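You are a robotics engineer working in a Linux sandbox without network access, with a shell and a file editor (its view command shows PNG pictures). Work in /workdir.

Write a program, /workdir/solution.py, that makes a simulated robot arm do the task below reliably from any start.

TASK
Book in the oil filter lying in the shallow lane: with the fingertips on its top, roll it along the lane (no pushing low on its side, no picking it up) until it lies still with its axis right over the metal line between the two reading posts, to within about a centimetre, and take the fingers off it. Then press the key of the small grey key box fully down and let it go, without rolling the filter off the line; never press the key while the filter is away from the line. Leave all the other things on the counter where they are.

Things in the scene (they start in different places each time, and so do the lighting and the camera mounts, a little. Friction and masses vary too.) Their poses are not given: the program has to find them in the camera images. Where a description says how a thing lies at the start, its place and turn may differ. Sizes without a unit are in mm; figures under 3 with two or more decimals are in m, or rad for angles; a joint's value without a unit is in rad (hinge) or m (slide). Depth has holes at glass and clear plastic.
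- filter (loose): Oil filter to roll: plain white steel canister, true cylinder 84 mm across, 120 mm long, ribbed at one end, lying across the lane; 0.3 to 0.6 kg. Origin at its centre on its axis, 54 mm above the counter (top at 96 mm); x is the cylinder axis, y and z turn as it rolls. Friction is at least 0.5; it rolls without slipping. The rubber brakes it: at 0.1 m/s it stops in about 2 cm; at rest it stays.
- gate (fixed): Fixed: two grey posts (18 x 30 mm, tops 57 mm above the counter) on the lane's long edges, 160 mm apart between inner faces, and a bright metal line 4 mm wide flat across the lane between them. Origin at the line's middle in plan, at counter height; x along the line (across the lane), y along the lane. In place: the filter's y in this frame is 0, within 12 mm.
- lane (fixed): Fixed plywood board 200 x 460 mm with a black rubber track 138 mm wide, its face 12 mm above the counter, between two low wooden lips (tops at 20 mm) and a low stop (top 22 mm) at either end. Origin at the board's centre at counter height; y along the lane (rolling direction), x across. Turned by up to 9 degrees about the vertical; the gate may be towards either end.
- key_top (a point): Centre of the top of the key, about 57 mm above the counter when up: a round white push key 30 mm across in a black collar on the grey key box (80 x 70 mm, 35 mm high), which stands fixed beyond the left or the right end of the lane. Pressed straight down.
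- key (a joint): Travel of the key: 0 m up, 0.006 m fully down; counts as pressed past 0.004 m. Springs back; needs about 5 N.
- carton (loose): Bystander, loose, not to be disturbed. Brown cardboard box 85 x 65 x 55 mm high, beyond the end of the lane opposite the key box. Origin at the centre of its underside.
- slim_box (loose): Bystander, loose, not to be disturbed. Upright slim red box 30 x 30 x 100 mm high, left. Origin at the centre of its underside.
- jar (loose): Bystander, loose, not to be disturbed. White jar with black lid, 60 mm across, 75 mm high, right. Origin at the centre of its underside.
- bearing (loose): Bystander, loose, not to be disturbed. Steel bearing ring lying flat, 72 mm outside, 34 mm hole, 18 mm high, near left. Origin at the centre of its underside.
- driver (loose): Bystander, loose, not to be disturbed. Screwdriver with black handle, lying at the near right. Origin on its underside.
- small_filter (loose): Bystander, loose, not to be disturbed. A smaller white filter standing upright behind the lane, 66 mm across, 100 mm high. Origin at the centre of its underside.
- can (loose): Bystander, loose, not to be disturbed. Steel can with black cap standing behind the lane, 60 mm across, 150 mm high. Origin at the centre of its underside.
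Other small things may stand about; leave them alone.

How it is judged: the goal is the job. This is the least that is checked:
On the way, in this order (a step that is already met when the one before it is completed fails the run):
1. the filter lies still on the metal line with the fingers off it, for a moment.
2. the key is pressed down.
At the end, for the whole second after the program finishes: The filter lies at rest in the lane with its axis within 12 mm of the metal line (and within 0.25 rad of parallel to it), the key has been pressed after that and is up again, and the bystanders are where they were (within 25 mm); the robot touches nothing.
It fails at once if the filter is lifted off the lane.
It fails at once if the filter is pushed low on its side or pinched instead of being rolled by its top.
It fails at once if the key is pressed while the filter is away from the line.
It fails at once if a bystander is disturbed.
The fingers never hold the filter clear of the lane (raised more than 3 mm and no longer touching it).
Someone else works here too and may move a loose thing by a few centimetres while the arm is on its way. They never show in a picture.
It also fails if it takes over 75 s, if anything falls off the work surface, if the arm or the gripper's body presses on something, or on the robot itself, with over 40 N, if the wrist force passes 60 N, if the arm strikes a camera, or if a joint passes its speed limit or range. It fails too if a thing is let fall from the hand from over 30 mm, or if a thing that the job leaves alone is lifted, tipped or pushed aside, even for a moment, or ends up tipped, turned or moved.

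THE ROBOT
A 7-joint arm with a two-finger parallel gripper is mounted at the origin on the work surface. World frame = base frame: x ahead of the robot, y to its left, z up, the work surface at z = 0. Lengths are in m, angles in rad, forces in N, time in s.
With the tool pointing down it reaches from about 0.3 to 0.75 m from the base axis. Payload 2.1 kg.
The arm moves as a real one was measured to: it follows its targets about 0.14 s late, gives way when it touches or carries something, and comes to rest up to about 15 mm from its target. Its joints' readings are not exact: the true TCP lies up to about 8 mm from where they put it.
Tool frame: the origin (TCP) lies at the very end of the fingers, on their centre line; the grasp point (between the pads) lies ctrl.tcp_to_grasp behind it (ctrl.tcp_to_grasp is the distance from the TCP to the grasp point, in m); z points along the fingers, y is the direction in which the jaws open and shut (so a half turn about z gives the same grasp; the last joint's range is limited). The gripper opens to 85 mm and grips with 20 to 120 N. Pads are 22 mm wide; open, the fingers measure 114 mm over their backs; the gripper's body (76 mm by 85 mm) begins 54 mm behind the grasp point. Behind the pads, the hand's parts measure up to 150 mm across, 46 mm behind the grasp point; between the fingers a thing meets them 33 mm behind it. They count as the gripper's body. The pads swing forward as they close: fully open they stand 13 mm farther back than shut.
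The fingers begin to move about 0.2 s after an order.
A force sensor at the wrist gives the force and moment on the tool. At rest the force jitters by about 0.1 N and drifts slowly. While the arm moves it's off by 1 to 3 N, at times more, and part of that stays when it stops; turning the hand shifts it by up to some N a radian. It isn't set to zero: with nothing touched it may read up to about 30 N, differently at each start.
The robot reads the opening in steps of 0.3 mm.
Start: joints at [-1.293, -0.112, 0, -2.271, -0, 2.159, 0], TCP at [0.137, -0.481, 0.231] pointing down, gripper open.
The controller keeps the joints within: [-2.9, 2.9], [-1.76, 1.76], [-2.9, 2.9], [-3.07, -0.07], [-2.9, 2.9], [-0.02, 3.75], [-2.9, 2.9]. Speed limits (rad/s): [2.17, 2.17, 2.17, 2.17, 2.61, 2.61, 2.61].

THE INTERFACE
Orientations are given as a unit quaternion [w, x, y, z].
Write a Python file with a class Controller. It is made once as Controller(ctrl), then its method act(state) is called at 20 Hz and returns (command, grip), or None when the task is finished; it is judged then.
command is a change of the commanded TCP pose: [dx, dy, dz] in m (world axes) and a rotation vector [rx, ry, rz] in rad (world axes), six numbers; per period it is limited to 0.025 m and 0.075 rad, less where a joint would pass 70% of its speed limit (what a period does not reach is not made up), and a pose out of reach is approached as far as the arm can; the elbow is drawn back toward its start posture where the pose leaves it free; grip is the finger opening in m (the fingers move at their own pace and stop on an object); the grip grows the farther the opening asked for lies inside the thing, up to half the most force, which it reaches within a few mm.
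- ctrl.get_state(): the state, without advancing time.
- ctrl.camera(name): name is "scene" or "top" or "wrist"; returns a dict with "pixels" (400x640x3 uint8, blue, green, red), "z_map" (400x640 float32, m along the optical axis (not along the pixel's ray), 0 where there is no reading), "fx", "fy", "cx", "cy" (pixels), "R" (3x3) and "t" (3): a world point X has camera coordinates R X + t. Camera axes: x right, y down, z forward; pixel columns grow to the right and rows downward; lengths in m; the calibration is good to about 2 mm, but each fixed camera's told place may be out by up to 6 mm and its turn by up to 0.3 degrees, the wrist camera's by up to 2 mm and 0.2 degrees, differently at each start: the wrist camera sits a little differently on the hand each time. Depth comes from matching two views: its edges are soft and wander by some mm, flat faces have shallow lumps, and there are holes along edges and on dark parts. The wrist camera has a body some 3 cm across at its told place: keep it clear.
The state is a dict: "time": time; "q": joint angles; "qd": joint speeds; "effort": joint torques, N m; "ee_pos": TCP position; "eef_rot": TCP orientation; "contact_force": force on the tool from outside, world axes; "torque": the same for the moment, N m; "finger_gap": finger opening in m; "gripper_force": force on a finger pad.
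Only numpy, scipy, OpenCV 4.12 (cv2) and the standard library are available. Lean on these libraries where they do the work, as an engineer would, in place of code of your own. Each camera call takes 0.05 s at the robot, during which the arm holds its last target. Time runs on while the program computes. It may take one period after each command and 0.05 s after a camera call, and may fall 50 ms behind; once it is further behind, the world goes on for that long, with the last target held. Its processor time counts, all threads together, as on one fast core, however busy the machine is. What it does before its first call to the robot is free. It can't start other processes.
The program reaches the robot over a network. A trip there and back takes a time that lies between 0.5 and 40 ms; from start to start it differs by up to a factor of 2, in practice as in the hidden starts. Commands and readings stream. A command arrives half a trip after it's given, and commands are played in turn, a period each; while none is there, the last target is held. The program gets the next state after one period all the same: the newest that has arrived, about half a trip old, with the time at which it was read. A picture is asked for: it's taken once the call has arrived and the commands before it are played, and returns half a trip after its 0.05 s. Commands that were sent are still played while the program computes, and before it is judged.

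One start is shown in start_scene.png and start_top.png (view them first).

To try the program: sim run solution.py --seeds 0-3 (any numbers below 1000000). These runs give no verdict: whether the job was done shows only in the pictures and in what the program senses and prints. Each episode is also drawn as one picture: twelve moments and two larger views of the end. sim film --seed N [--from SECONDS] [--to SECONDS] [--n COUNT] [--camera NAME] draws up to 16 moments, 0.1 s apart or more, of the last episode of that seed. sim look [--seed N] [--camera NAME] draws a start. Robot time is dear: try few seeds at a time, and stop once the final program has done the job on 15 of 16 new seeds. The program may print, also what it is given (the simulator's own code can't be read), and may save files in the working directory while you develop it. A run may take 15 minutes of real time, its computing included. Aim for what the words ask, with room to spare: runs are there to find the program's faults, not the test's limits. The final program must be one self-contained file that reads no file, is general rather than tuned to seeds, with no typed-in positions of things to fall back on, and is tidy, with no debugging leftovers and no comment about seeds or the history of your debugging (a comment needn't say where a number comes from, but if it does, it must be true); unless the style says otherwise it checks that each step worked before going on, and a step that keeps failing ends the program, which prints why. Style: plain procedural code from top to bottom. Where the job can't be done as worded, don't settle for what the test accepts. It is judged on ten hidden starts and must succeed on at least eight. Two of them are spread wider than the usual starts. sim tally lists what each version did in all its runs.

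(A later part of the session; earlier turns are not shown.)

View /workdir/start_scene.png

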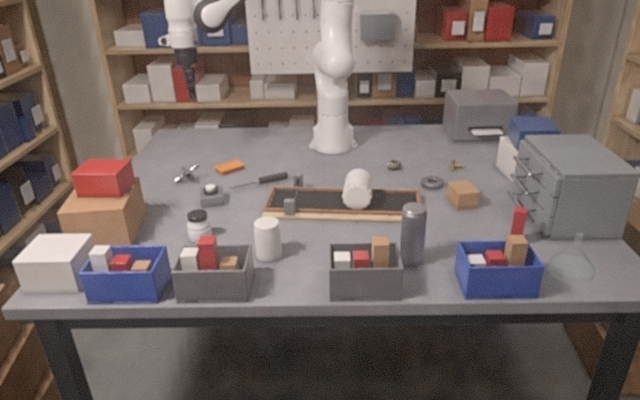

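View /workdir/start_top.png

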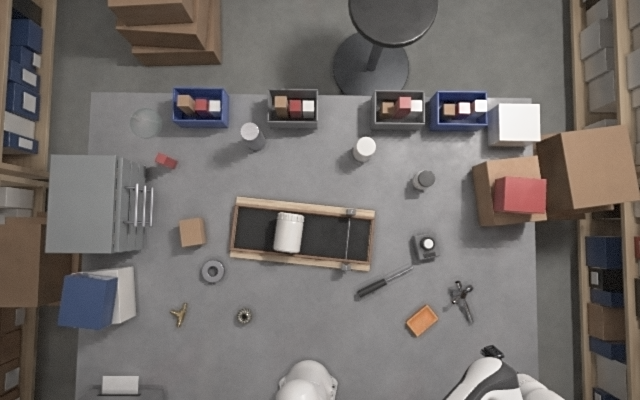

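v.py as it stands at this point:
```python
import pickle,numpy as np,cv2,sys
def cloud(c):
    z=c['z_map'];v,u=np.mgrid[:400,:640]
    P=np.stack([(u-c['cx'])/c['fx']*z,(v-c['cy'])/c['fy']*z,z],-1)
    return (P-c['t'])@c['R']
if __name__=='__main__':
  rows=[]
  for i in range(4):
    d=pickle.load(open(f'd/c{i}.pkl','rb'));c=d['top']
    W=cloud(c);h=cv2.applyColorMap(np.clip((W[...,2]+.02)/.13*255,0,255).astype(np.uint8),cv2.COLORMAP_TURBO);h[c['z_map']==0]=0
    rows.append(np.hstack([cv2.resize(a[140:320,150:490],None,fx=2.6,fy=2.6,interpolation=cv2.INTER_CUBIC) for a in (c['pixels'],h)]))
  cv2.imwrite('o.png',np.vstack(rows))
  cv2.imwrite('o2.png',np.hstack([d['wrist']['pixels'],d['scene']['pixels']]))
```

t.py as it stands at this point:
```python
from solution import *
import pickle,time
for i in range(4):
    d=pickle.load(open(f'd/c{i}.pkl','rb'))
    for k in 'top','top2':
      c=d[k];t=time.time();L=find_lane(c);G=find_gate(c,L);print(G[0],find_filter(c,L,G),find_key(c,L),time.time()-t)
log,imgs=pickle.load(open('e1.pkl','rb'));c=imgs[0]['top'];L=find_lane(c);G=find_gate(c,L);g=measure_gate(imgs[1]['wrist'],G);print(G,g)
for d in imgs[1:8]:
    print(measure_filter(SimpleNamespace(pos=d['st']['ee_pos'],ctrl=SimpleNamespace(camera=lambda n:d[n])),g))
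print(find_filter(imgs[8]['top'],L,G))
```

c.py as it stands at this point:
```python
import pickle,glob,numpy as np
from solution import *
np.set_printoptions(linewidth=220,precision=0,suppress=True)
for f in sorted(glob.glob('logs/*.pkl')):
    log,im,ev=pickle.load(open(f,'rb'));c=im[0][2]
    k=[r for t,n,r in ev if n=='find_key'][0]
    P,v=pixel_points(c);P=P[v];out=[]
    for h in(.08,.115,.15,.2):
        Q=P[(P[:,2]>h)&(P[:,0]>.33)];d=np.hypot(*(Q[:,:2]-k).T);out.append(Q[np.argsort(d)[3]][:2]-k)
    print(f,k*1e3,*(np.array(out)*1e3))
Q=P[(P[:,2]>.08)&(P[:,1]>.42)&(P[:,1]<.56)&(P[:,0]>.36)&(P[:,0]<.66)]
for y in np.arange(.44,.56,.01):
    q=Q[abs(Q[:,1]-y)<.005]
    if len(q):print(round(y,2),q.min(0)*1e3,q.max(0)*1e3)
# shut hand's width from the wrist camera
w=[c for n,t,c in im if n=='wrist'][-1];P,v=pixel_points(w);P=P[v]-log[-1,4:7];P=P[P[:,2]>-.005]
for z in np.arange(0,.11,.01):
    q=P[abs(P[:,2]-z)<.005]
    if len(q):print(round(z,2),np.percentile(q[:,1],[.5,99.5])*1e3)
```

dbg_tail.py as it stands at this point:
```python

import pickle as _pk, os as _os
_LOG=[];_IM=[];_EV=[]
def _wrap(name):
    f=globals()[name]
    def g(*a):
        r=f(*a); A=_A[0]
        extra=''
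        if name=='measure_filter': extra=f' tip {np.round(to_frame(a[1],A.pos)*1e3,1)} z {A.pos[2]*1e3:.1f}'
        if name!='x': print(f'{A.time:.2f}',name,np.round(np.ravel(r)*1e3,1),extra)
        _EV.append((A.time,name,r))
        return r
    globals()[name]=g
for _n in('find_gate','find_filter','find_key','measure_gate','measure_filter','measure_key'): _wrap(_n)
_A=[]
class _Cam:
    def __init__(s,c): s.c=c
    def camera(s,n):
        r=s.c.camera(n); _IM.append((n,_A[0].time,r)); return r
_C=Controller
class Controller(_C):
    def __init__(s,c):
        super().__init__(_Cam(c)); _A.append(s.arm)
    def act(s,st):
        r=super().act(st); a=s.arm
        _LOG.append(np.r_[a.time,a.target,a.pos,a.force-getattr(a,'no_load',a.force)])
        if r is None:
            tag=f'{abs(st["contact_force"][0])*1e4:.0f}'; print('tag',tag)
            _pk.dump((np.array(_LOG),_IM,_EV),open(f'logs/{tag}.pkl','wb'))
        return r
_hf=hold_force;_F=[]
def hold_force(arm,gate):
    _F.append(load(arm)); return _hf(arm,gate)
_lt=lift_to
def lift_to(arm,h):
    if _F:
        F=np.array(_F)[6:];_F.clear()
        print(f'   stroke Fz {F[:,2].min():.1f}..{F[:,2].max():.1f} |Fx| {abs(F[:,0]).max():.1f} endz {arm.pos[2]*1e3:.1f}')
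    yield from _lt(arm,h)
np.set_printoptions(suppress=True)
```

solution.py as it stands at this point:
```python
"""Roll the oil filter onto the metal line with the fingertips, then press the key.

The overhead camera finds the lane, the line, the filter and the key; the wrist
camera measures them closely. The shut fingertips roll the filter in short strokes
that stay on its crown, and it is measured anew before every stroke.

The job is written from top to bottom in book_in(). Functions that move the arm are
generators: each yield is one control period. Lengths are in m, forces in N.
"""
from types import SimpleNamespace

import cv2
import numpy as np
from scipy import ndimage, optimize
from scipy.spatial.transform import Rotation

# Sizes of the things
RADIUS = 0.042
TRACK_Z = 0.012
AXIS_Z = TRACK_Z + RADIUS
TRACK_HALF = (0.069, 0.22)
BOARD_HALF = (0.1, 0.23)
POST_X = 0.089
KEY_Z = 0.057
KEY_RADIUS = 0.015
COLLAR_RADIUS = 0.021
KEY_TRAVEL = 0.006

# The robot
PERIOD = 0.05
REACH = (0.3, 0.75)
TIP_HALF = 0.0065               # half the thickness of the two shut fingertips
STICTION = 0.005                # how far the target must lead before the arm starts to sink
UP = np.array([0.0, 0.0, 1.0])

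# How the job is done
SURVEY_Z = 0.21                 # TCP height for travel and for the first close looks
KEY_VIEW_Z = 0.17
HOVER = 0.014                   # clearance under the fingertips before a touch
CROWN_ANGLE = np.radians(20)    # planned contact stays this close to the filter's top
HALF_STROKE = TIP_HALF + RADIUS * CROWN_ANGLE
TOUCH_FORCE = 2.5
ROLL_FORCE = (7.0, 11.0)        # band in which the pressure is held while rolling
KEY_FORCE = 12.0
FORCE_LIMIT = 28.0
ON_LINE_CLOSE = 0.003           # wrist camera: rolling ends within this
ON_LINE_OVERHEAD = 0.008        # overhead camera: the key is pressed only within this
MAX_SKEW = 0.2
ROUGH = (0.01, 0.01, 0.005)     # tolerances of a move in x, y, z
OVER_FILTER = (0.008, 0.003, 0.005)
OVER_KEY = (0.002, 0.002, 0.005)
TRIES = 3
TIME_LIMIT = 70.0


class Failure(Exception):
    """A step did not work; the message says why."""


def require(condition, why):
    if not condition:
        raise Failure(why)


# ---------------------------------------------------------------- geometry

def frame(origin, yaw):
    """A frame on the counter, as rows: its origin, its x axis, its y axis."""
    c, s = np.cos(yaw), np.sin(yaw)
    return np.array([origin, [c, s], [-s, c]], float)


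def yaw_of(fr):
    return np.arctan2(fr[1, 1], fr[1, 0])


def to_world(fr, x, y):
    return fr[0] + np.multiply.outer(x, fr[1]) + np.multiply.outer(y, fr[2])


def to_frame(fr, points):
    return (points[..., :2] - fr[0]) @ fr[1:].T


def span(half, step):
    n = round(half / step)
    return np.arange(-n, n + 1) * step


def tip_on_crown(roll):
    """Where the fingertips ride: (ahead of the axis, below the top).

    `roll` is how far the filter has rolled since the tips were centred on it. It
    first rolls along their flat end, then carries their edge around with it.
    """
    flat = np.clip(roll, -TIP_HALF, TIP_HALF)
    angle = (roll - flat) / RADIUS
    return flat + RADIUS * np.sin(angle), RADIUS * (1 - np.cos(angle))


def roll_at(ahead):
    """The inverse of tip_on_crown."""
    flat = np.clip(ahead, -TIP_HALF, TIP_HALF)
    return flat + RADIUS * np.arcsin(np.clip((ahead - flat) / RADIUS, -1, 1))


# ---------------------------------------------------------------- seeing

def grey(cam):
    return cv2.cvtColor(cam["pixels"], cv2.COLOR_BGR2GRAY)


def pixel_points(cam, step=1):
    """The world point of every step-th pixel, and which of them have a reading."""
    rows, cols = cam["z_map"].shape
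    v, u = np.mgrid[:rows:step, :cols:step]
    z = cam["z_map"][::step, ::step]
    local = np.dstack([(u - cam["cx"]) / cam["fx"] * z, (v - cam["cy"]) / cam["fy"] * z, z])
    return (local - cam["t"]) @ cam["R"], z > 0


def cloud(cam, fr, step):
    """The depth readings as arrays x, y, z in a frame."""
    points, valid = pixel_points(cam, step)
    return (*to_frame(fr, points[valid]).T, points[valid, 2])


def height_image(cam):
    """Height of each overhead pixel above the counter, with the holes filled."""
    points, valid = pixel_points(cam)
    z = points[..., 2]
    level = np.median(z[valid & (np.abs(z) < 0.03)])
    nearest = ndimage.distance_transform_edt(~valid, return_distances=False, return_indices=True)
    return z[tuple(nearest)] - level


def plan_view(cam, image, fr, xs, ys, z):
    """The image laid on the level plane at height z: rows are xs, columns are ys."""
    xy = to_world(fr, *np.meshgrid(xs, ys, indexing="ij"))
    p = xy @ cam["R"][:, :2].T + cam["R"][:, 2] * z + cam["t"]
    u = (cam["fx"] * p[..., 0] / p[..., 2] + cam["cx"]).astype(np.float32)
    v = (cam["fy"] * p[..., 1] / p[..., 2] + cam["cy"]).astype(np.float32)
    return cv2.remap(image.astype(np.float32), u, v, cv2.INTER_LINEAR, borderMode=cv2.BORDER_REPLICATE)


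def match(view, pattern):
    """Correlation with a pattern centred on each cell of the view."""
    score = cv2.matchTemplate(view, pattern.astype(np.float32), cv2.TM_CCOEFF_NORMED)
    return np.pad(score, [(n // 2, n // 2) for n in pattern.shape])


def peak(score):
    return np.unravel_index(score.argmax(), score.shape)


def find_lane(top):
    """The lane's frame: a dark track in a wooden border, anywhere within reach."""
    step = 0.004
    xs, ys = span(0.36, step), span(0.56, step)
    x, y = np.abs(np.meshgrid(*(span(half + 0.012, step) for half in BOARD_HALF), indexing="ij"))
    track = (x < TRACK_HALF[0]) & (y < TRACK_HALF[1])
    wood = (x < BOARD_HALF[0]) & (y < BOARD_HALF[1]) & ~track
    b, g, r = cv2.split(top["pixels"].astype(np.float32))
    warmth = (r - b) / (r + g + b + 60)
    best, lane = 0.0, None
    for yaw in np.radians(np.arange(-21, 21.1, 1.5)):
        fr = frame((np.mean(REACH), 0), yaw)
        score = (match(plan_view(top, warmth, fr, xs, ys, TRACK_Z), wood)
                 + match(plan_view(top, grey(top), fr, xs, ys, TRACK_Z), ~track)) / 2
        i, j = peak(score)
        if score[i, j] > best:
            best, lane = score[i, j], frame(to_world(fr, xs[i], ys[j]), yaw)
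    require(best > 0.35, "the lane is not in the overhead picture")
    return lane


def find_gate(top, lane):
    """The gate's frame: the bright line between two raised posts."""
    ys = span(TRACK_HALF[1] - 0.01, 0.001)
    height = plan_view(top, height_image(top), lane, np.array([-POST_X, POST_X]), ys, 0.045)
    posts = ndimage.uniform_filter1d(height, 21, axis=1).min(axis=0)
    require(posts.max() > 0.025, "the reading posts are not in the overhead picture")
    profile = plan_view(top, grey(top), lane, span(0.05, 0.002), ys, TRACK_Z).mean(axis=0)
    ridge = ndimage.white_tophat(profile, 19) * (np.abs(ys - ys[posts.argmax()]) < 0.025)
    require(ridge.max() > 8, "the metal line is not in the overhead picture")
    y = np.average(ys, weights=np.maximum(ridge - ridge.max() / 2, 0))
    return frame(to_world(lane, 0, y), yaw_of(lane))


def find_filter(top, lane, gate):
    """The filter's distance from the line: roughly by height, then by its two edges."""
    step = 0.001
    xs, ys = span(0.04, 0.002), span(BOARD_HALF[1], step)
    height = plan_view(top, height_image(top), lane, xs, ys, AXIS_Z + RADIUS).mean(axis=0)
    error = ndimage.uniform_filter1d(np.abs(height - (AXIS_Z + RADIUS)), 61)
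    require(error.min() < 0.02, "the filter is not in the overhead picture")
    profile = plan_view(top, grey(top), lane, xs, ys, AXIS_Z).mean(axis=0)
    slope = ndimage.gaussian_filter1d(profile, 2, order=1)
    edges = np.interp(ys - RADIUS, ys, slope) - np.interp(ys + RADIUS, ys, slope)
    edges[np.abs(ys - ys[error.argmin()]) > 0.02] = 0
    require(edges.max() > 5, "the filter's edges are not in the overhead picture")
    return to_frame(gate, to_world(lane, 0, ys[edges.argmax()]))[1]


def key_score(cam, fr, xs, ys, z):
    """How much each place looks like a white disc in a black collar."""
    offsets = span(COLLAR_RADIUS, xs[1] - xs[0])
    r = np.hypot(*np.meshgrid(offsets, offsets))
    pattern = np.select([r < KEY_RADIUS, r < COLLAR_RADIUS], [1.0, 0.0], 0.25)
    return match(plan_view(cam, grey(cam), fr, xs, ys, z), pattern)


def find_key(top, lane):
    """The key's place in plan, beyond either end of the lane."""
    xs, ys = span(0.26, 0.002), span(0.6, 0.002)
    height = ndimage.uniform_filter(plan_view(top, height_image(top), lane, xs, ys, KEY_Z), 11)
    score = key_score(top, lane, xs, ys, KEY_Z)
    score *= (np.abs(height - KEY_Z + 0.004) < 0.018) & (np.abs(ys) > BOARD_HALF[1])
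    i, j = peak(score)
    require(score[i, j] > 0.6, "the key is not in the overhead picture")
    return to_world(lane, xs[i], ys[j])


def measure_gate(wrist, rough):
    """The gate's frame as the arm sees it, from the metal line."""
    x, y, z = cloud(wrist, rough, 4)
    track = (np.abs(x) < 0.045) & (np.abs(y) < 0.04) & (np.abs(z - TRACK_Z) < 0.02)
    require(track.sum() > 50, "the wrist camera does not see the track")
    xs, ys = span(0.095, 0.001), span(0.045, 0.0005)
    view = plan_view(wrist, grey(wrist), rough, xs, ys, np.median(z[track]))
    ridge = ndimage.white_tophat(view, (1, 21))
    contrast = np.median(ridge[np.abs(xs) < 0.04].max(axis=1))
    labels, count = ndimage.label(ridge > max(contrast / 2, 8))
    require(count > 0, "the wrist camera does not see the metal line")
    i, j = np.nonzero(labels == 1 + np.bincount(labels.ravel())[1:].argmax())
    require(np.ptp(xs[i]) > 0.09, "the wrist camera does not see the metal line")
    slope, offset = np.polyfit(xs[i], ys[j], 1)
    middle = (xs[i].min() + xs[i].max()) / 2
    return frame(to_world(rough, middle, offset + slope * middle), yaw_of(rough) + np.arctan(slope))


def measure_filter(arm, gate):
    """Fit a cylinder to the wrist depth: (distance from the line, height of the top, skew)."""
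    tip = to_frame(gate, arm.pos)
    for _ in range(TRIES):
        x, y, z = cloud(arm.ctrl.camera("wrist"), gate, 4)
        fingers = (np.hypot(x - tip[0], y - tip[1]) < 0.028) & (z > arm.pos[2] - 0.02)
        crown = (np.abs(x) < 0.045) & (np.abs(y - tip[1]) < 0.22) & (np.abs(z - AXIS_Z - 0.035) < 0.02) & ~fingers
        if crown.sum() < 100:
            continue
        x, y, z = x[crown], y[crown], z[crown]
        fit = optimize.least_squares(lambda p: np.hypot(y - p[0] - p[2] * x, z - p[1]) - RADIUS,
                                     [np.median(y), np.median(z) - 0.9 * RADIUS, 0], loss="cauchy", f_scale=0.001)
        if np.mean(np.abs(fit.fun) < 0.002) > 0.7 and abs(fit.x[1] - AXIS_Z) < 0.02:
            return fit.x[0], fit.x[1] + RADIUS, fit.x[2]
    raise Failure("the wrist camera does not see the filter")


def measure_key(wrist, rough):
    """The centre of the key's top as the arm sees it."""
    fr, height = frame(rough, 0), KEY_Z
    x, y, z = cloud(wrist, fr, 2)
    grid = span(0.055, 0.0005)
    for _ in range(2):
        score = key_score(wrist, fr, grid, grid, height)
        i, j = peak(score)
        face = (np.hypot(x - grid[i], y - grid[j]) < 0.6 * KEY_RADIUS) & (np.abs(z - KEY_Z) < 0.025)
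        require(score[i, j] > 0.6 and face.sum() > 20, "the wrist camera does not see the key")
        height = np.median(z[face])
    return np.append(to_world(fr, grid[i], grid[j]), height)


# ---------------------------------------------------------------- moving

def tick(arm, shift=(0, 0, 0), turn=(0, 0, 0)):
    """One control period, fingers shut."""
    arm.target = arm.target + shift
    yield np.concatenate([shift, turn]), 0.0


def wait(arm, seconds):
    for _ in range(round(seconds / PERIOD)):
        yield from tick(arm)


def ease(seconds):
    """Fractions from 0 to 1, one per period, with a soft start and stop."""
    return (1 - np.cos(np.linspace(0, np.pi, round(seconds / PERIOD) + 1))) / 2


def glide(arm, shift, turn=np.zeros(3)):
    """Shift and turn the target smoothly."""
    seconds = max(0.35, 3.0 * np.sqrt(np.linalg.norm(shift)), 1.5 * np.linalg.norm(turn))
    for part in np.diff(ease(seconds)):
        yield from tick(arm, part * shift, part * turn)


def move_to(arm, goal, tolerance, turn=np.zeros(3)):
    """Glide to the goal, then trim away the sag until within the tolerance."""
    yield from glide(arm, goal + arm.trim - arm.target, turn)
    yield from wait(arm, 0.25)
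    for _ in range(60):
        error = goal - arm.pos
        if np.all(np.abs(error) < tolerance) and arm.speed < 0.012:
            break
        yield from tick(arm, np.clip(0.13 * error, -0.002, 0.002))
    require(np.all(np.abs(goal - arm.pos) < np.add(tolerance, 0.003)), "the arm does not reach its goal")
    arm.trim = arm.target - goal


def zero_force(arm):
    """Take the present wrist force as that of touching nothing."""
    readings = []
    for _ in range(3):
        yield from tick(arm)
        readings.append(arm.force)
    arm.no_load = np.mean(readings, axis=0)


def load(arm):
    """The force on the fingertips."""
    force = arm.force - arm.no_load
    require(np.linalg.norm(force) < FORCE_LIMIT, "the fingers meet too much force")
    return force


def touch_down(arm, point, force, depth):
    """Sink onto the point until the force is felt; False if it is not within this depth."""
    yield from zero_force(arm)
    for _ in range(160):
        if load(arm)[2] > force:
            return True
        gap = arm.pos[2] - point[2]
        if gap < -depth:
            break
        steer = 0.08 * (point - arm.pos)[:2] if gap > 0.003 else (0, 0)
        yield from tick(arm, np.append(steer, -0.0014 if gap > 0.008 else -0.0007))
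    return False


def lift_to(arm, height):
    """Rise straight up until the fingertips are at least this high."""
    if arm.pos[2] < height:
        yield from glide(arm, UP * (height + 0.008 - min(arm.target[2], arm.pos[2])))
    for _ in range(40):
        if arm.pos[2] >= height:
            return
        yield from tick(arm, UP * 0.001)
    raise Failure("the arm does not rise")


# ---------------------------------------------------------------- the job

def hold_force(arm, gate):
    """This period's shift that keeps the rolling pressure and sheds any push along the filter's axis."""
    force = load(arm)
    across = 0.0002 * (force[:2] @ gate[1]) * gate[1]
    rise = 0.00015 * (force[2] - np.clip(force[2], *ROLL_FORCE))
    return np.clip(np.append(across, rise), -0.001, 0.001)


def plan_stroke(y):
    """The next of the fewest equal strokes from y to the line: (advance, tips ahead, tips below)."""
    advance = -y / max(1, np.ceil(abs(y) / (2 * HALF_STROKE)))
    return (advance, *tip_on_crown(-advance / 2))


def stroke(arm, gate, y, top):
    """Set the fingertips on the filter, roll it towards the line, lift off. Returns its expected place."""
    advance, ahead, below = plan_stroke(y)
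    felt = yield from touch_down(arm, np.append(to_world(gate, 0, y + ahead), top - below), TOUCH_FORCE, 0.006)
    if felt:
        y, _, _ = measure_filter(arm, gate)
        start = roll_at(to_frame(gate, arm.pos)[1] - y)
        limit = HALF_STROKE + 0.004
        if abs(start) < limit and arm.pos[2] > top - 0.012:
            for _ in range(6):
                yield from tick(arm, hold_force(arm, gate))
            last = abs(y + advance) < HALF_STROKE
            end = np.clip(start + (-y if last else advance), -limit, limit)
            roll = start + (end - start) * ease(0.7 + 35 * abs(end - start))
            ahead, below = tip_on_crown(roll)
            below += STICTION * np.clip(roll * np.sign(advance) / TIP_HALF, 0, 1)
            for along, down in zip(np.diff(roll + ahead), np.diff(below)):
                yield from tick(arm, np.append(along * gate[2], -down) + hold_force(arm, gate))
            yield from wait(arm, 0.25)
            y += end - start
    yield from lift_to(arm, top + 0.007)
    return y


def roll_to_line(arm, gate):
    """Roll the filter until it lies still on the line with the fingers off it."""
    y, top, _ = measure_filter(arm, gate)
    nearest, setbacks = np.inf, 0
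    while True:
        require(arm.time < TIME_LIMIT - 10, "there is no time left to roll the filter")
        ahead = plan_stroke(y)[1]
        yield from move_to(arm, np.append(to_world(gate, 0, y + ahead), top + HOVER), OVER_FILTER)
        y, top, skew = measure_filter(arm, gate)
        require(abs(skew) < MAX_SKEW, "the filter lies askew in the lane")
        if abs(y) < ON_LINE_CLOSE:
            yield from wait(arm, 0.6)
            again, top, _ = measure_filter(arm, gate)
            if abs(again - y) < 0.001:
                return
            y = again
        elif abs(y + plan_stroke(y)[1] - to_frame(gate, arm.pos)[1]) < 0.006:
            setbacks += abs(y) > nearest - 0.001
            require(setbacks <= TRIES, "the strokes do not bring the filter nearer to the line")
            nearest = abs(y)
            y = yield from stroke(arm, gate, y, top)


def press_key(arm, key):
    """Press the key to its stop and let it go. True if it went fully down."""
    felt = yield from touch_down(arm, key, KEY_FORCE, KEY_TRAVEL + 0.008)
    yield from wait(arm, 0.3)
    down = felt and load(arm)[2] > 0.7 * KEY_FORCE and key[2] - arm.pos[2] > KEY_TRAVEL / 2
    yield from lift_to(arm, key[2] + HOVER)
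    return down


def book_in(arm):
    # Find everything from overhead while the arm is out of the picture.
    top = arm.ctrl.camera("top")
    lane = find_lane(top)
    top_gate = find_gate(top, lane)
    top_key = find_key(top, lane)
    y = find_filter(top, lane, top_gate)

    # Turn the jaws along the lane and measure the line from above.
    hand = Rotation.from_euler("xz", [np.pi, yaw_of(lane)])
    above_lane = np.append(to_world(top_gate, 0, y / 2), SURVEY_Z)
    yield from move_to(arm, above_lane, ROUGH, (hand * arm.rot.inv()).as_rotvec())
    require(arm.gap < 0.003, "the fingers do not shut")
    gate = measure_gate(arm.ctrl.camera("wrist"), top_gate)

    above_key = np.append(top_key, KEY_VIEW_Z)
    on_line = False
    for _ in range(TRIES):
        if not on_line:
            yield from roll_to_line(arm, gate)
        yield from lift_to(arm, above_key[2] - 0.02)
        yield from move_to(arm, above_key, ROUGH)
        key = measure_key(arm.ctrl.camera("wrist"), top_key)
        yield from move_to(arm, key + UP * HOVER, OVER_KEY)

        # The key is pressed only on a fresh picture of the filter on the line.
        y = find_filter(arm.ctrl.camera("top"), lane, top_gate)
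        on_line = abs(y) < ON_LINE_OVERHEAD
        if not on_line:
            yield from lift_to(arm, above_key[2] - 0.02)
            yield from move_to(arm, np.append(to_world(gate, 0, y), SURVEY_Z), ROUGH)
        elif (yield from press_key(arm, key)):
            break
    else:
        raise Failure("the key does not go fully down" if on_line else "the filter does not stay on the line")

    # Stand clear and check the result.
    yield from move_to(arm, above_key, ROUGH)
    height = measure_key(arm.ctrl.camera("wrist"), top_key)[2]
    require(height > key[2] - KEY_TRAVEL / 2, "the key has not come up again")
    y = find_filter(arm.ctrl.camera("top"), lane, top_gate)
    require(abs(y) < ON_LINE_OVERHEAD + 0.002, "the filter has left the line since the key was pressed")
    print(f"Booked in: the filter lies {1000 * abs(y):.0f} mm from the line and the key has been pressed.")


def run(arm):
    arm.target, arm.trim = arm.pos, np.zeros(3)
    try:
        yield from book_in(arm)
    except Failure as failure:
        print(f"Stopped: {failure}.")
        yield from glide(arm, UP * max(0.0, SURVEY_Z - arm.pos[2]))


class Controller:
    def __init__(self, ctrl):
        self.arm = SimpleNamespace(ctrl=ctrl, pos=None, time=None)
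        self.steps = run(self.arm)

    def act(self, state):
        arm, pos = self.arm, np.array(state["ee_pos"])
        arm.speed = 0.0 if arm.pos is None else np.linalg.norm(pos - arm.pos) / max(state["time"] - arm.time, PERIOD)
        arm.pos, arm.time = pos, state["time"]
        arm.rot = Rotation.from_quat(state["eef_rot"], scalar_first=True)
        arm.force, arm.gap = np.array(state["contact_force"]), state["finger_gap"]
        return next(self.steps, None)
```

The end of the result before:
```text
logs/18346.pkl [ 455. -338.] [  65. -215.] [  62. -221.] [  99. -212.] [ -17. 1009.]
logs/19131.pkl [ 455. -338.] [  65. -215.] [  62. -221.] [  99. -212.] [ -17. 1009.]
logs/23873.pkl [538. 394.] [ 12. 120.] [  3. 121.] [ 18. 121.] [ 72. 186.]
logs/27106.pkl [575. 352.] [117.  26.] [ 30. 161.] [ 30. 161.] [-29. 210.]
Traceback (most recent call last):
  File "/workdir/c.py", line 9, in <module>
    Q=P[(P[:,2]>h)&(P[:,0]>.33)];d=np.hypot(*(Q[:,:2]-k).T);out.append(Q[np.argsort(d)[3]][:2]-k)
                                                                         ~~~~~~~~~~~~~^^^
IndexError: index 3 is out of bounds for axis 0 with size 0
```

```bash
cd /workdir; sed -i 's/(.08,.115,.15,.2)/(.08,.115,.15,.17)/' c.py; python3 c.py
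```

```text
logs/18346.pkl [ 455. -338.] [  65. -215.] [  62. -221.] [  99. -212.] [ 107. -208.]
logs/19131.pkl [ 455. -338.] [  65. -215.] [  62. -221.] [  99. -212.] [ 107. -208.]
logs/23873.pkl [538. 394.] [ 12. 120.] [  3. 121.] [ 18. 121.] [ -6. 150.]
logs/27106.pkl [575. 352.] [117.  26.] [ 30. 161.] [ 30. 161.] [-12. 188.]
logs/31117.pkl [515. 399.] [ -6. 113.] [ -3. 114.] [-13. 146.] [ -2. 148.]
logs/40356.pkl [517. 379.] [  1. 134.] [  2. 136.] [ 17. 135.] [-21. 167.]
logs/47423.pkl [427. 427.] [ 17. 113.] [ 19. 113.] [ 29. 112.] [ 23. 114.]
logs/5636.pkl [494. 329.] [156.  59.] [ 28. 182.] [ 16. 184.] [  4. 218.]
logs/67922.pkl [ 541. -344.] [ 99. -82.] [  30. -205.] [  25. -208.] [  16. -209.]
logs/80169.pkl [441. 423.] [66. 86.] [66. 86.] [66. 86.] [ -2. 113.]
0.51 [498. 505.  80.] [616. 515. 159.]
0.52 [495. 515.  80.] [625. 525. 150.]
0.53 [448. 525.  82.] [630. 535. 182.]
0.54 [417. 535.  80.] [660. 545. 188.]
0.55 [415. 545.  81.] [660. 555. 200.]
0.56 [417. 555. 133.] [659. 560. 202.]
0.0 [-56. 127.]
0.01 [-57.  42.]
0.02 [-58.  43.]
0.03 [-64.  48.]
0.04 [-51.  45.]
0.05 [-43.  40.]
0.06 [-42.  45.]
0.07 [-40.  44.]
```

```bash
cd /workdir; python3 - <<'E'
s=open('solution.py').read()
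def rep(a,b,n=1):
    global s
    assert s.count(a)==n,a
    s=s.replace(a,b)
rep('''axis=1).min(axis=0)
    require(posts.max() > 0.025,''','''axis=1).mean(axis=0)
    require(posts.max() > 0.022,''')
rep('''def measure_gate(''','''def key_hand_yaw(top, lane, key):
    """The hand's turn at the key: its narrow side faces any tall thing that stands close."""
    fr, grid = frame(key, yaw_of(lane)), span(0.14, 0.004)
    x, y = np.meshgrid(grid, grid, indexing="ij")
    tall = ndimage.median_filter(plan_view(top, height_image(top), fr, grid, grid, 0.1), 3) > 0.085
    nearness = tall * np.maximum(grid[-1] - np.hypot(x, y), 0)
    if not nearness.any():
        return yaw_of(lane)
    i, j = peak(nearness)
    return yaw_of(lane) + np.clip(np.arctan2(y[i, j], x[i, j]), -np.pi / 2, np.pi / 2)


def measure_gate(''')
rep('''def glide(arm, shift, turn=np.zeros(3)):
    """Shift and turn the target smoothly."""''','''def glide(arm, shift, turn=0.0):
    """Shift the target, and turn it about the vertical, smoothly."""''')
rep('1.5 * np.linalg.norm(turn)','1.4 * abs(turn)')
rep('def tick(arm, shift=(0, 0, 0), turn=(0, 0, 0)):','def tick(arm, shift=(0, 0, 0), turn=0.0):')
rep('''    yield np.concatenate([shift, turn]), 0.0''','''    arm.yaw += turn
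    yield np.append(shift, turn * UP), 0.0''')
rep('def move_to(arm, goal, tolerance, turn=np.zeros(3)):','def move_to(arm, goal, yaw, tolerance):')
rep('arm.target, turn)','arm.target, yaw - arm.yaw)')
rep('top + HOVER), OVER_FILTER','top + HOVER), yaw_of(gate), OVER_FILTER')
rep('''    hand = Rotation.from_euler("xz", [np.pi, yaw_of(lane)])
    above_lane = np.append(to_world(top_gate, 0, y / 2), SURVEY_Z)
    yield from move_to(arm, above_lane, ROUGH, (hand * arm.rot.inv()).as_rotvec())
''','''    yield from move_to(arm, np.append(to_world(top_gate, 0, y / 2), SURVEY_Z), yaw_of(lane), ROUGH)
''')
rep('above_key, ROUGH','above_key, key_yaw, ROUGH',2)
rep('HOVER, OVER_KEY','HOVER, key_yaw, OVER_KEY')
rep('0, y), SURVEY_Z), ROUGH','0, y), SURVEY_Z), yaw_of(gate), ROUGH')
rep('''    y = find_filter(top, lane, top_gate)
''','''    key_yaw = key_hand_yaw(top, lane, top_key)
    y = find_filter(top, lane, top_gate)
''')
rep('''np.zeros(3)
    try:''','''np.zeros(3)
    x_axis = arm.rot.apply([1, 0, 0])
    arm.yaw = np.arctan2(x_axis[1], x_axis[0])
    try:''')
rep('TIME_LIMIT = 70.0','ROLL_DEADLINE = 58.0            # s; the key takes the rest of the time allowed')
rep('TIME_LIMIT - 10','ROLL_DEADLINE')
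rep('''def plan_stroke''','''def plan_stroke''')
rep('''    above_key = np.append(top_key, KEY_VIEW_Z)
''','''    # Roll the filter onto the line, then go over to the key and press it.
    above_key = np.append(top_key, KEY_VIEW_Z)
''')
rep('KEY_VIEW_Z = 0.17\n','KEY_VIEW_Z = 0.17               # TCP height from which the key is measured\n')
rep('# TCP height for travel and for the first close looks','# TCP height from which the line is measured')
open('solution.py','w').write(s)
E
sed -i "s/'find_key','measure_gate'/'find_key','key_hand_yaw','measure_gate'/" dbg_tail.py
# disturbance test: the overhead check is told once that the filter is off the line, and the first rolling stops 25 mm short
cat solution.py dbg_tail.py > dbg.py
cat dbg.py > dbg2.py; cat >> dbg2.py <<'E'
_r=roll_to_line;_n=[0]
def roll_to_line(arm,gate):
    g=gate.copy()
    if _n[0]==0: g[0]+=g[2]*-0.025
    _n[0]+=1
    yield from _r(arm,g)
E
sed -i 's/^# disturbance.*//' dbg2.py; sim run dbg2.py --seeds 11
```

```text
seed 11: ran (61.11 s, 0.37 s of it while the program computed)
  peaks (forces smoothed over 0.04 s; joint_speed as a share of its limit): {'wrist_N': 15.01, 'joint_speed': 0.32}
  printed:
    0.00 find_gate [ 495.5  112.7  991.4 -130.5  130.5  991.4] 
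    0.00 find_key [441.4 422.5] 
    0.00 key_hand_yaw [911.8] 
    0.00 find_filter [-148.9] 
    3.09 measure_gate [ 506.1  120.6  991.3 -131.9  131.9  991.3] 
    3.09 measure_filter [-124.3   94.5  -31.1]  tip [-15.5 -58. ] z 207.4
    4.62 measure_filter [-125.3   95.1  -31.4]  tip [  -1.2 -144.4] z 107.1
    5.72 measure_filter [-125.9   95.1  -33. ]  tip [   0.1 -145.6] z 93.4
       stroke Fz 4.7..9.2 |Fx| 3.5 endz 92.0
    10.21 measure_filter [-84.   95.1 -29.3]  tip [   5.7 -103.5] z 104.8
    11.51 measure_filter [-84.3  95.  -28.9]  tip [  -2.6 -104.5] z 93.4
       stroke Fz 2.1..9.7 |Fx| 2.9 endz 92.5
    16.01 measure_filter [-42.5  95.1 -32.5]  tip [  5.6 -62.3] z 105.2
    17.05 measure_filter [-42.3  95.1 -32.4]  tip [  4.1 -55.4] z 105.2
    18.49 measure_filter [-42.5  95.1 -36.3]  tip [ -0.1 -63.3] z 109.9
    19.78 measure_filter [-42.2  95.1 -28.3]  tip [ -2.9 -54.6] z 110.1
    21.08 measure_filter [-42.4  95.1 -27.9]  tip [ -1.3 -62.4] z 110.1
    22.43 measure_filter [-42.2  95.1 -31.4]  tip [ -1.8 -53.8] z 111.1
    23.77 measure_filter [-42.5  95.1 -30.5]  tip [  0.3 -62.5] z 110.7
    25.07 measure_filter [-42.3  95.1 -32.4]  tip [ -1.8 -54.4] z 108.9
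    26.06 measure_filter [-42.2  95.1 -31.5]  tip [ -1.  -53.1] z 95.5
       stroke Fz 3.7..8.5 |Fx| 2.7 endz 89.0
    31.21 measure_filter [ -1.4  95.  -31.9]  tip [-0.  -9.5] z 110.2
    31.91 measure_filter [ -1.4  95.1 -31.4]  tip [-1.2 -9.9] z 110.2
    35.55 measure_key [444.9 432.5  56.8] 
    36.84 find_filter [-25.9] 
    40.73 measure_filter [-25.6  95.1 -28.8]  tip [ -2.2 -25.9] z 212.0
    43.08 measure_filter [-26.4  95.1 -30.5]  tip [  1.7 -38.2] z 107.1
    44.03 measure_filter [-26.4  94.9 -28.8]  tip [  3.3 -38.2] z 95.4
       stroke Fz 1.1..8.8 |Fx| 2.0 endz 94.1
    48.88 measure_filter [  0.2  95.  -34.6]  tip [-0.2 -0.1] z 110.4
    49.57 measure_filter [  0.2  95.1 -34. ]  tip [-1.1 -0.6] z 110.2
    53.11 measure_key [444.9 432.5  56.9] 
    54.41 find_filter [1.1] 
    59.61 measure_key [445.4 432.5  56.6] 
    59.61 find_filter [1.1] 
    Booked in: the filter lies 1 mm from the line and the key has been pressed.
    tag 82210
seed 11 drawn, picture: /workdir/pics/film_16_11.png
1 run
```

```bash
cd /workdir; python3 - <<'E'
s=open('solution.py').read()
a=s.index('def plan_stroke');b=s.index('def press_key')
s=s[:a]+'''def stroke_start(gate, y, top, count):
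    """Where the fingertips touch for the first of `count` equal strokes from y to the line."""
    ahead, below = tip_on_crown(y / count / 2)
    return np.append(to_world(gate, 0, y + ahead), top - below)


def stroke(arm, gate, y, top, count):
    """Set the fingertips on the filter, roll it towards the line, lift off. Returns its expected place."""
    if (yield from touch_down(arm, stroke_start(gate, y, top, count), TOUCH_FORCE, 0.006)):
        y, _, _ = measure_filter(arm, gate)
        start = roll_at(to_frame(gate, arm.pos)[1] - y)
        if abs(start) < HALF_STROKE + 0.006:
            for _ in range(6):
                yield from tick(arm, hold_force(arm, gate))
            end = np.clip(start - y / count, -HALF_STROKE - 0.001, HALF_STROKE + 0.001)
            roll = start + (end - start) * ease(0.7 + 35 * abs(end - start))
            ahead, below = tip_on_crown(roll)
            # Past the top the surface falls away, and the arm must be led down after it.
            below += STICTION * np.clip(roll * np.sign(end - start) / TIP_HALF, 0, 1)
            for along, down in zip(np.diff(roll + ahead), np.diff(below)):
                yield from tick(arm, np.append(along * gate[2], -down) + hold_force(arm, gate))
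            yield from wait(arm, 0.25)
            y += end - start
    yield from lift_to(arm, top + 0.007)
    return y


def roll_to_line(arm, gate):
    """Roll the filter until it lies still on the line with the fingers off it."""
    y, top, _ = measure_filter(arm, gate)
    before, setbacks = np.inf, 0
    while True:
        require(arm.time < ROLL_DEADLINE, "there is no time left to roll the filter")
        expected, count = y, max(1, np.ceil((abs(y) - 0.001) / (2 * HALF_STROKE)))
        hover = np.append(stroke_start(gate, y, top, count)[:2], top + HOVER)
        yield from move_to(arm, hover, yaw_of(gate), OVER_FILTER)
        y, top, skew = measure_filter(arm, gate)
        require(abs(skew) < MAX_SKEW, "the filter lies askew in the lane")
        if abs(y) < ON_LINE_CLOSE:
            yield from wait(arm, 0.6)
            again, top, _ = measure_filter(arm, gate)
            if abs(again - y) < 0.001:
                return
            y = again
        elif abs(y - expected) < 0.005:
            setbacks += abs(y) > before - 0.001
            require(setbacks <= TRIES, "the strokes do not bring the filter nearer to the line")
            before = abs(y)
            y = yield from stroke(arm, gate, y, top, count)


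'''+s[b:]
open('solution.py','w').write(s)
E
cat solution.py dbg_tail.py > dbg.py; sim run dbg.py --seeds 20-23 | grep -v "find_gate\|measure_gate" | cut -c1-110
```

```text
seed 20: ran (1.98 s, 0.22 s of it while the program computed)
  peaks (forces smoothed over 0.04 s; joint_speed as a share of its limit): {'wrist_N': 0.08, 'joint_speed': 0
  printed:
    0.00 find_key [531. 332.] 
    0.00 key_hand_yaw [0.] 
    Stopped: the filter's edges are not in the overhead picture.
    tag 117298
seed 21: ran (39.29 s, 0.38 s of it while the program computed)
  peaks (forces smoothed over 0.04 s; joint_speed as a share of its limit): {'wrist_N': 14.44, 'joint_speed': 
  printed:
    0.00 find_key [ 503.6 -422.8] 
    0.00 key_hand_yaw [-1389.7] 
    0.00 find_filter [-148.4] 
    3.50 measure_filter [-149.2   94.6  -36.3]  tip [  1.5 -75.9] z 208.7
    5.01 measure_filter [-149.6   95.4  -31.2]  tip [   0.7 -167.1] z 109.3
    6.13 measure_filter [-149.8   95.3  -31.3]  tip [   0.3 -168.9] z 93.9
       stroke Fz 4.1..11.2 |Fx| 3.8 endz 93.5
    10.97 measure_filter [-113.5   95.4  -32.6]  tip [  -0.7 -133.6] z 110.1
    12.00 measure_filter [-113.6   95.4  -30.5]  tip [  -2.9 -131.1] z 94.4
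       stroke Fz 4.0..10.2 |Fx| 4.4 endz 92.9
    16.28 measure_filter [-75.1  95.3 -35.2]  tip [ -0.3 -93.1] z 109.8
    17.31 measure_filter [-75.2  95.4 -31.7]  tip [ -3. -93.] z 94.4
       stroke Fz 4.3..10.4 |Fx| 4.1 endz 93.3
    21.59 measure_filter [-37.7  95.4 -32.1]  tip [  0.2 -55.1] z 109.0
    22.62 measure_filter [-37.8  95.4 -32.4]  tip [ -3.4 -55.3] z 94.4
       stroke Fz 3.9..9.1 |Fx| 3.6 endz 93.0
    26.70 measure_filter [ -0.2  95.3 -34.2]  tip [2.5 2.8] z 105.9
    27.38 measure_filter [ -0.2  95.2 -30.9]  tip [2.5 2.8] z 105.9
    30.72 measure_key [ 505.6 -425.3   56.6] 
    32.59 find_filter [1.6] 
    37.83 measure_key [ 505.6 -425.3   56.6] 
    37.83 find_filter [1.6] 
    Booked in: the filter lies 2 mm from the line and the key has been pressed.
    tag 68799
seed 22: ran (46.71 s, 0.44 s of it while the program computed)
  peaks (forces smoothed over 0.04 s; joint_speed as a share of its limit): {'wrist_N': 14.85, 'joint_speed': 
  printed:
    0.00 find_key [ 473.9 -417.5] 
    0.00 key_hand_yaw [26.2] 
    0.00 find_filter [-144.] 
    3.51 measure_filter [-143.7   94.1   27.4]  tip [ -7.8 -80.4] z 209.1
    5.02 measure_filter [-143.8   94.5   26.3]  tip [  -4.2 -160.8] z 107.9
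    6.05 measure_filter [-143.9   94.5   27.2]  tip [  -1.5 -161.7] z 94.2
       stroke Fz 3.1..13.1 |Fx| 5.9 endz 94.2
    10.93 measure_filter [-111.5   94.4   26.1]  tip [  -1.1 -128.5] z 108.9
    11.91 measure_filter [-112.1   94.6   29.9]  tip [  -1.9 -126.1] z 95.1
       stroke Fz 3.4..13.4 |Fx| 5.8 endz 92.7
    16.19 measure_filter [-77.2  94.4  25.7]  tip [  1.3 -92.8] z 107.9
    17.17 measure_filter [-77.9  94.4  26.4]  tip [ -2.4 -93.5] z 94.7
       stroke Fz 3.6..13.8 |Fx| 6.8 endz 93.0
    21.50 measure_filter [-42.1  94.4  25.5]  tip [  1.  -58.8] z 108.0
    22.48 measure_filter [-42.5  94.4  30.2]  tip [ -2.8 -59.7] z 94.2
       stroke Fz 3.3..13.7 |Fx| 7.2 endz 92.8
    26.77 measure_filter [-4.7 94.3 22.1]  tip [ 0.8 -2.3] z 108.7
    27.70 measure_filter [-4.8 94.4 24.5]  tip [-3.1 -5.1] z 95.7
       stroke Fz 3.0..10.4 |Fx| 3.7 endz 95.5
    30.78 measure_filter [-3.8 94.4 22.8]  tip [ 1.2 -3.1] z 106.8
    31.77 measure_filter [-3.7 94.4 27. ]  tip [-2.1 -1.8] z 95.6
       stroke Fz 5.3..9.2 |Fx| 3.8 endz 95.5
    34.55 measure_filter [-2.6 94.3 22.9]  tip [0.5 0.5] z 108.5
    35.23 measure_filter [-2.5 94.3 21.6]  tip [0.6 0.5] z 108.6
    38.57 measure_key [ 481.9 -411.    55.7] 
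    40.20 find_filter [-2.] 
    45.23 measure_key [ 481.9 -411.    55.9] 
    45.23 find_filter [-2.] 
    Booked in: the filter lies 2 mm from the line and the key has been pressed.
    tag 44220
seed 23: ran (39.94 s, 0.18 s of it while the program computed)
  peaks (forces smoothed over 0.04 s; joint_speed as a share of its limit): {'wrist_N': 15.95, 'joint_speed': 
  printed:
    0.00 find_key [492.4 319. ] 
    0.00 key_hand_yaw [-130.9] 
    0.00 find_filter [147.4] 
    2.95 measure_filter [146.6  98.1 -23.6]  tip [-7.4 64.4] z 206.9
    4.52 measure_filter [147.3  97.5 -20.6]  tip [ -3.9 165.7] z 111.1
    5.70 measure_filter [147.3  97.4 -16.3]  tip [ -1.  164.2] z 94.1
       stroke Fz 5.1..11.0 |Fx| 5.2 endz 93.2
    10.73 measure_filter [109.4  97.4 -18.3]  tip [  0.2 129. ] z 111.5
    12.07 measure_filter [109.6  97.3 -21. ]  tip [ -2.2 128.4] z 93.3
       stroke Fz 3.5..13.1 |Fx| 6.6 endz 94.3
    16.85 measure_filter [ 73.6  97.5 -16.8]  tip [-0.  94.1] z 111.2
    18.18 measure_filter [ 73.5  97.3 -19.8]  tip [-2.3 92.1] z 93.4
       stroke Fz 3.4..13.2 |Fx| 5.4 endz 93.9
    22.47 measure_filter [ 35.5  97.4 -20.1]  tip [-0.4 54.6] z 112.3
    23.80 measure_filter [ 35.3  97.3 -24.9]  tip [-2.1 54.8] z 93.1
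       stroke Fz 3.6..12.0 |Fx| 5.6 endz 94.6
    27.88 measure_filter [ -0.9  97.4 -22.4]  tip [-0.8 -1.7] z 112.3
    28.57 measure_filter [ -1.   97.4 -27.7]  tip [-0.6 -1.8] z 111.5
    31.95 measure_key [488.9 329.5  59.5] 
    33.23 find_filter [-0.6] 
    38.47 measure_key [488.9 329.5  59.5] 
    38.47 find_filter [-0.6] 
    Booked in: the filter lies 1 mm from the line and the key has been pressed.
    tag 149849
seed 20 drawn, picture: /workdir/pics/film_20_20.png
seed 21 drawn, picture: /workdir/pics/film_20_21.png
seed 22 drawn, picture: /workdir/pics/film_20_22.png
seed 23 drawn, picture: /workdir/pics/film_20_23.png
4 run
```

```bash
cd /workdir; cat > t.py <<'E'
import pickle
from solution import *
from v import cloud as cl
log,im,ev=pickle.load(open('logs/117298.pkl','rb'));c=im[0][2];L=find_lane(c);print(L,ev)
xs,ys=span(.12,.001),span(.25,.001)
H=plan_view(c,height_image(c),L,xs,ys,.096)
np.set_printoptions(linewidth=200,precision=0,suppress=True);print(H[80:160].mean(0)[::5]*1e3)
print(plan_view(c,grey(c),L,xs,ys,.054)[80:160].mean(0)[::5])
cv2.imwrite('o.png',np.hstack([c['pixels'],cv2.applyColorMap(np.clip((height_image(c)+.02)/.13*255,0,255).astype(np.uint8),cv2.COLORMAP_TURBO)]))
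E
python3 t.py
```

View /workdir/o.png

```text
[[ 0.597  0.064]
 [ 1.     0.   ]
 [-0.     1.   ]] [(0.0, 'find_gate', array([[ 0.597     ,  0.01452602],
       [ 1.        ,  0.        ],
       [-0.        ,  1.        ]])), (0.0, 'find_key', array([0.531, 0.332])), (0.0, 'key_hand_yaw', np.float64(0.0))]
[95. 96. 97. 96. 94. 92. 87. 82. 74. 64. 46. 26. 15. 11. 11. 12. 13. 14. 15. 15. 15. 16. 15. 15. 15. 15. 14. 14. 12. 11. 10.  9.  9.  9.  8.  8.  9.  9.  9. 10.  9. 10.  9.  9. 10. 10. 10. 10. 10.
 10. 10. 10. 10. 11. 11. 12. 11. 12. 11. 11. 11. 11. 12. 12. 12. 12. 12. 12. 11. 10.  9.  9.  9. 12. 13.  8.  1. -3. -3. -3. -2. -2. -2. -3. -3. -3. -3. -3. -2. -0. -1. -0. -0. -0.  0.  0. -0. -1.
 -0. -1. -1.]
[220. 218. 215. 210. 201. 190. 178. 161. 141. 120.  66.  27.  30.  34.  39.  50.  54.  54.  55.  56.  55.  55.  56.  56.  57.  56.  57.  58.  59.  58.  58.  58.  59.  58.  58.  58.  58.  58.  56.
  61. 105.  67.  52.  53.  54.  55.  55.  55.  56.  56.  56.  56.  55.  55.  55.  54.  54.  54.  54.  53.  53.  52.  50.  49.  49.  49.  49.  49.  49.  48.  49.  46.  42.  70. 115.  99.  86.  96.
 114. 125. 130. 131. 133. 133. 132. 132. 133. 132. 132. 131. 131. 130. 130. 129. 129. 127. 124. 123. 124. 123. 122.]
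```

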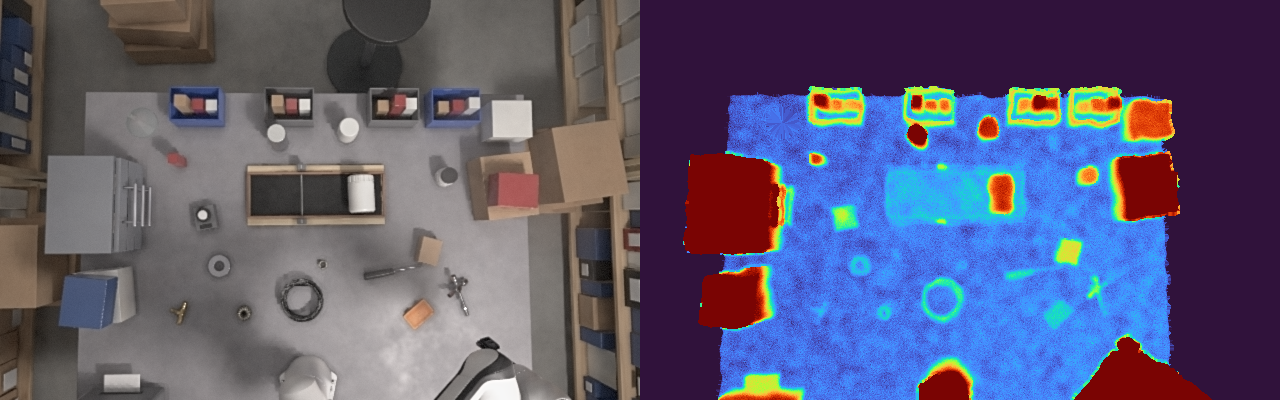

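```bash
cd /workdir; python3 - <<'E'
s=open('solution.py').read()
def rep(a,b,n=1):
    global s
    assert s.count(a)==n,a
    s=s.replace(a,b)
rep('''    best, lane = 0.0, None
''','''    # Tall things count as dark, so that the white filter is not taken for the track's end.
    height, shade = height_image(top), grey(top)
    counter = np.median(shade[np.abs(height) < 0.005])
    shade = np.clip(shade / counter, 0.5, 0.9)
    shade[ndimage.binary_dilation(height > 0.06, iterations=3)] = 0.5
    best, lane = 0.0, None
''')
rep('plan_view(top, grey(top), fr, xs, ys, TRACK_Z), ~track','plan_view(top, shade, fr, xs, ys, TRACK_Z), ~track')
rep('''            yield from wait(arm, 0.25)
            y += end - start
''','''            yield from wait(arm, 0.25)
            # Make up what the joints' friction has held back.
            finish = y + end - start + ahead[-1]
            for _ in range(15):
                if (finish - to_frame(gate, arm.pos)[1]) * way < 0.003:
                    break
                yield from tick(arm, np.append(0.0006 * way * gate[2], 0) + hold_force(arm, gate))
            y += end - start
''')
rep('''            roll = start + (end''','''            way = np.sign(end - start)
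            roll = start + (end''')
rep('roll * np.sign(end - start) /','roll * way /')
rep('ON_LINE_CLOSE = 0.003','ON_LINE_CLOSE = 0.004')
open('solution.py','w').write(s)
E
cat > t.py <<'E'
import pickle,glob,sys,solution as S
from solution import *
ims=[pickle.load(open(f,'rb'))[1][0][2] for f in sorted(glob.glob('logs/*.pkl'))]
T=[];sc=[]
_m=S.match
def m(v,p):
    r=_m(v,p);sc.append(r);return r
S.match=m
for c in ims:
    sc.clear();L=find_lane(c);s=np.max([(a+b)/2 for a,b in zip(sc[::2],sc[1::2])],0);i,j=peak(s);b=s[i,j];s[i-8:i+9,j-8:j+9]=0
    G=find_gate(c,L);print(round(b,2),round(s.max(),2),to_frame(L,G[0]).round(3),round(find_filter(c,L,G),3),find_key(c,L).round(3))
    v=plan_view(c,c['pixels'],L,span(.12,.0015),span(.27,.0015),.012).astype(np.uint8).copy()
    cv2.rectangle(v,(27,13),(333,147),(0,255,0),1);T.append(v)
T+= [T[0]*0]*(-len(T)%4)
cv2.imwrite('o.png',np.vstack([np.hstack(T[i:i+4]) for i in range(0,len(T),4)]))
E
python3 t.py
```

View /workdir/o.png

```text
0.83 0.7 [0.    0.047] -0.195 [0.531 0.332]
0.84 0.69 [-0.    -0.098] 0.147 [0.492 0.319]
0.78 0.65 [ 0.    -0.123] 0.155 [ 0.455 -0.338]
0.78 0.65 [ 0.    -0.123] 0.155 [ 0.455 -0.338]
0.86 0.73 [ 0.    -0.093] 0.163 [0.538 0.394]
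0.84 0.7 [0.    0.066] -0.211 [0.575 0.352]
0.84 0.7 [-0.   -0.14] 0.21 [0.515 0.399]
0.82 0.69 [ 0.    -0.137] 0.2 [0.517 0.379]
0.81 0.67 [0.    0.055] -0.144 [ 0.473 -0.417]
0.83 0.7 [ 0.    -0.094] 0.163 [0.427 0.427]
0.81 0.69 [-0.    -0.106] 0.162 [0.494 0.329]
0.83 0.69 [-0.     0.054] -0.171 [ 0.541 -0.344]
0.84 0.7 [0.    0.055] -0.148 [ 0.504 -0.423]
0.79 0.69 [-0.     0.056] -0.149 [0.441 0.423]
0.79 0.69 [-0.     0.056] -0.149 [0.441 0.423]
```

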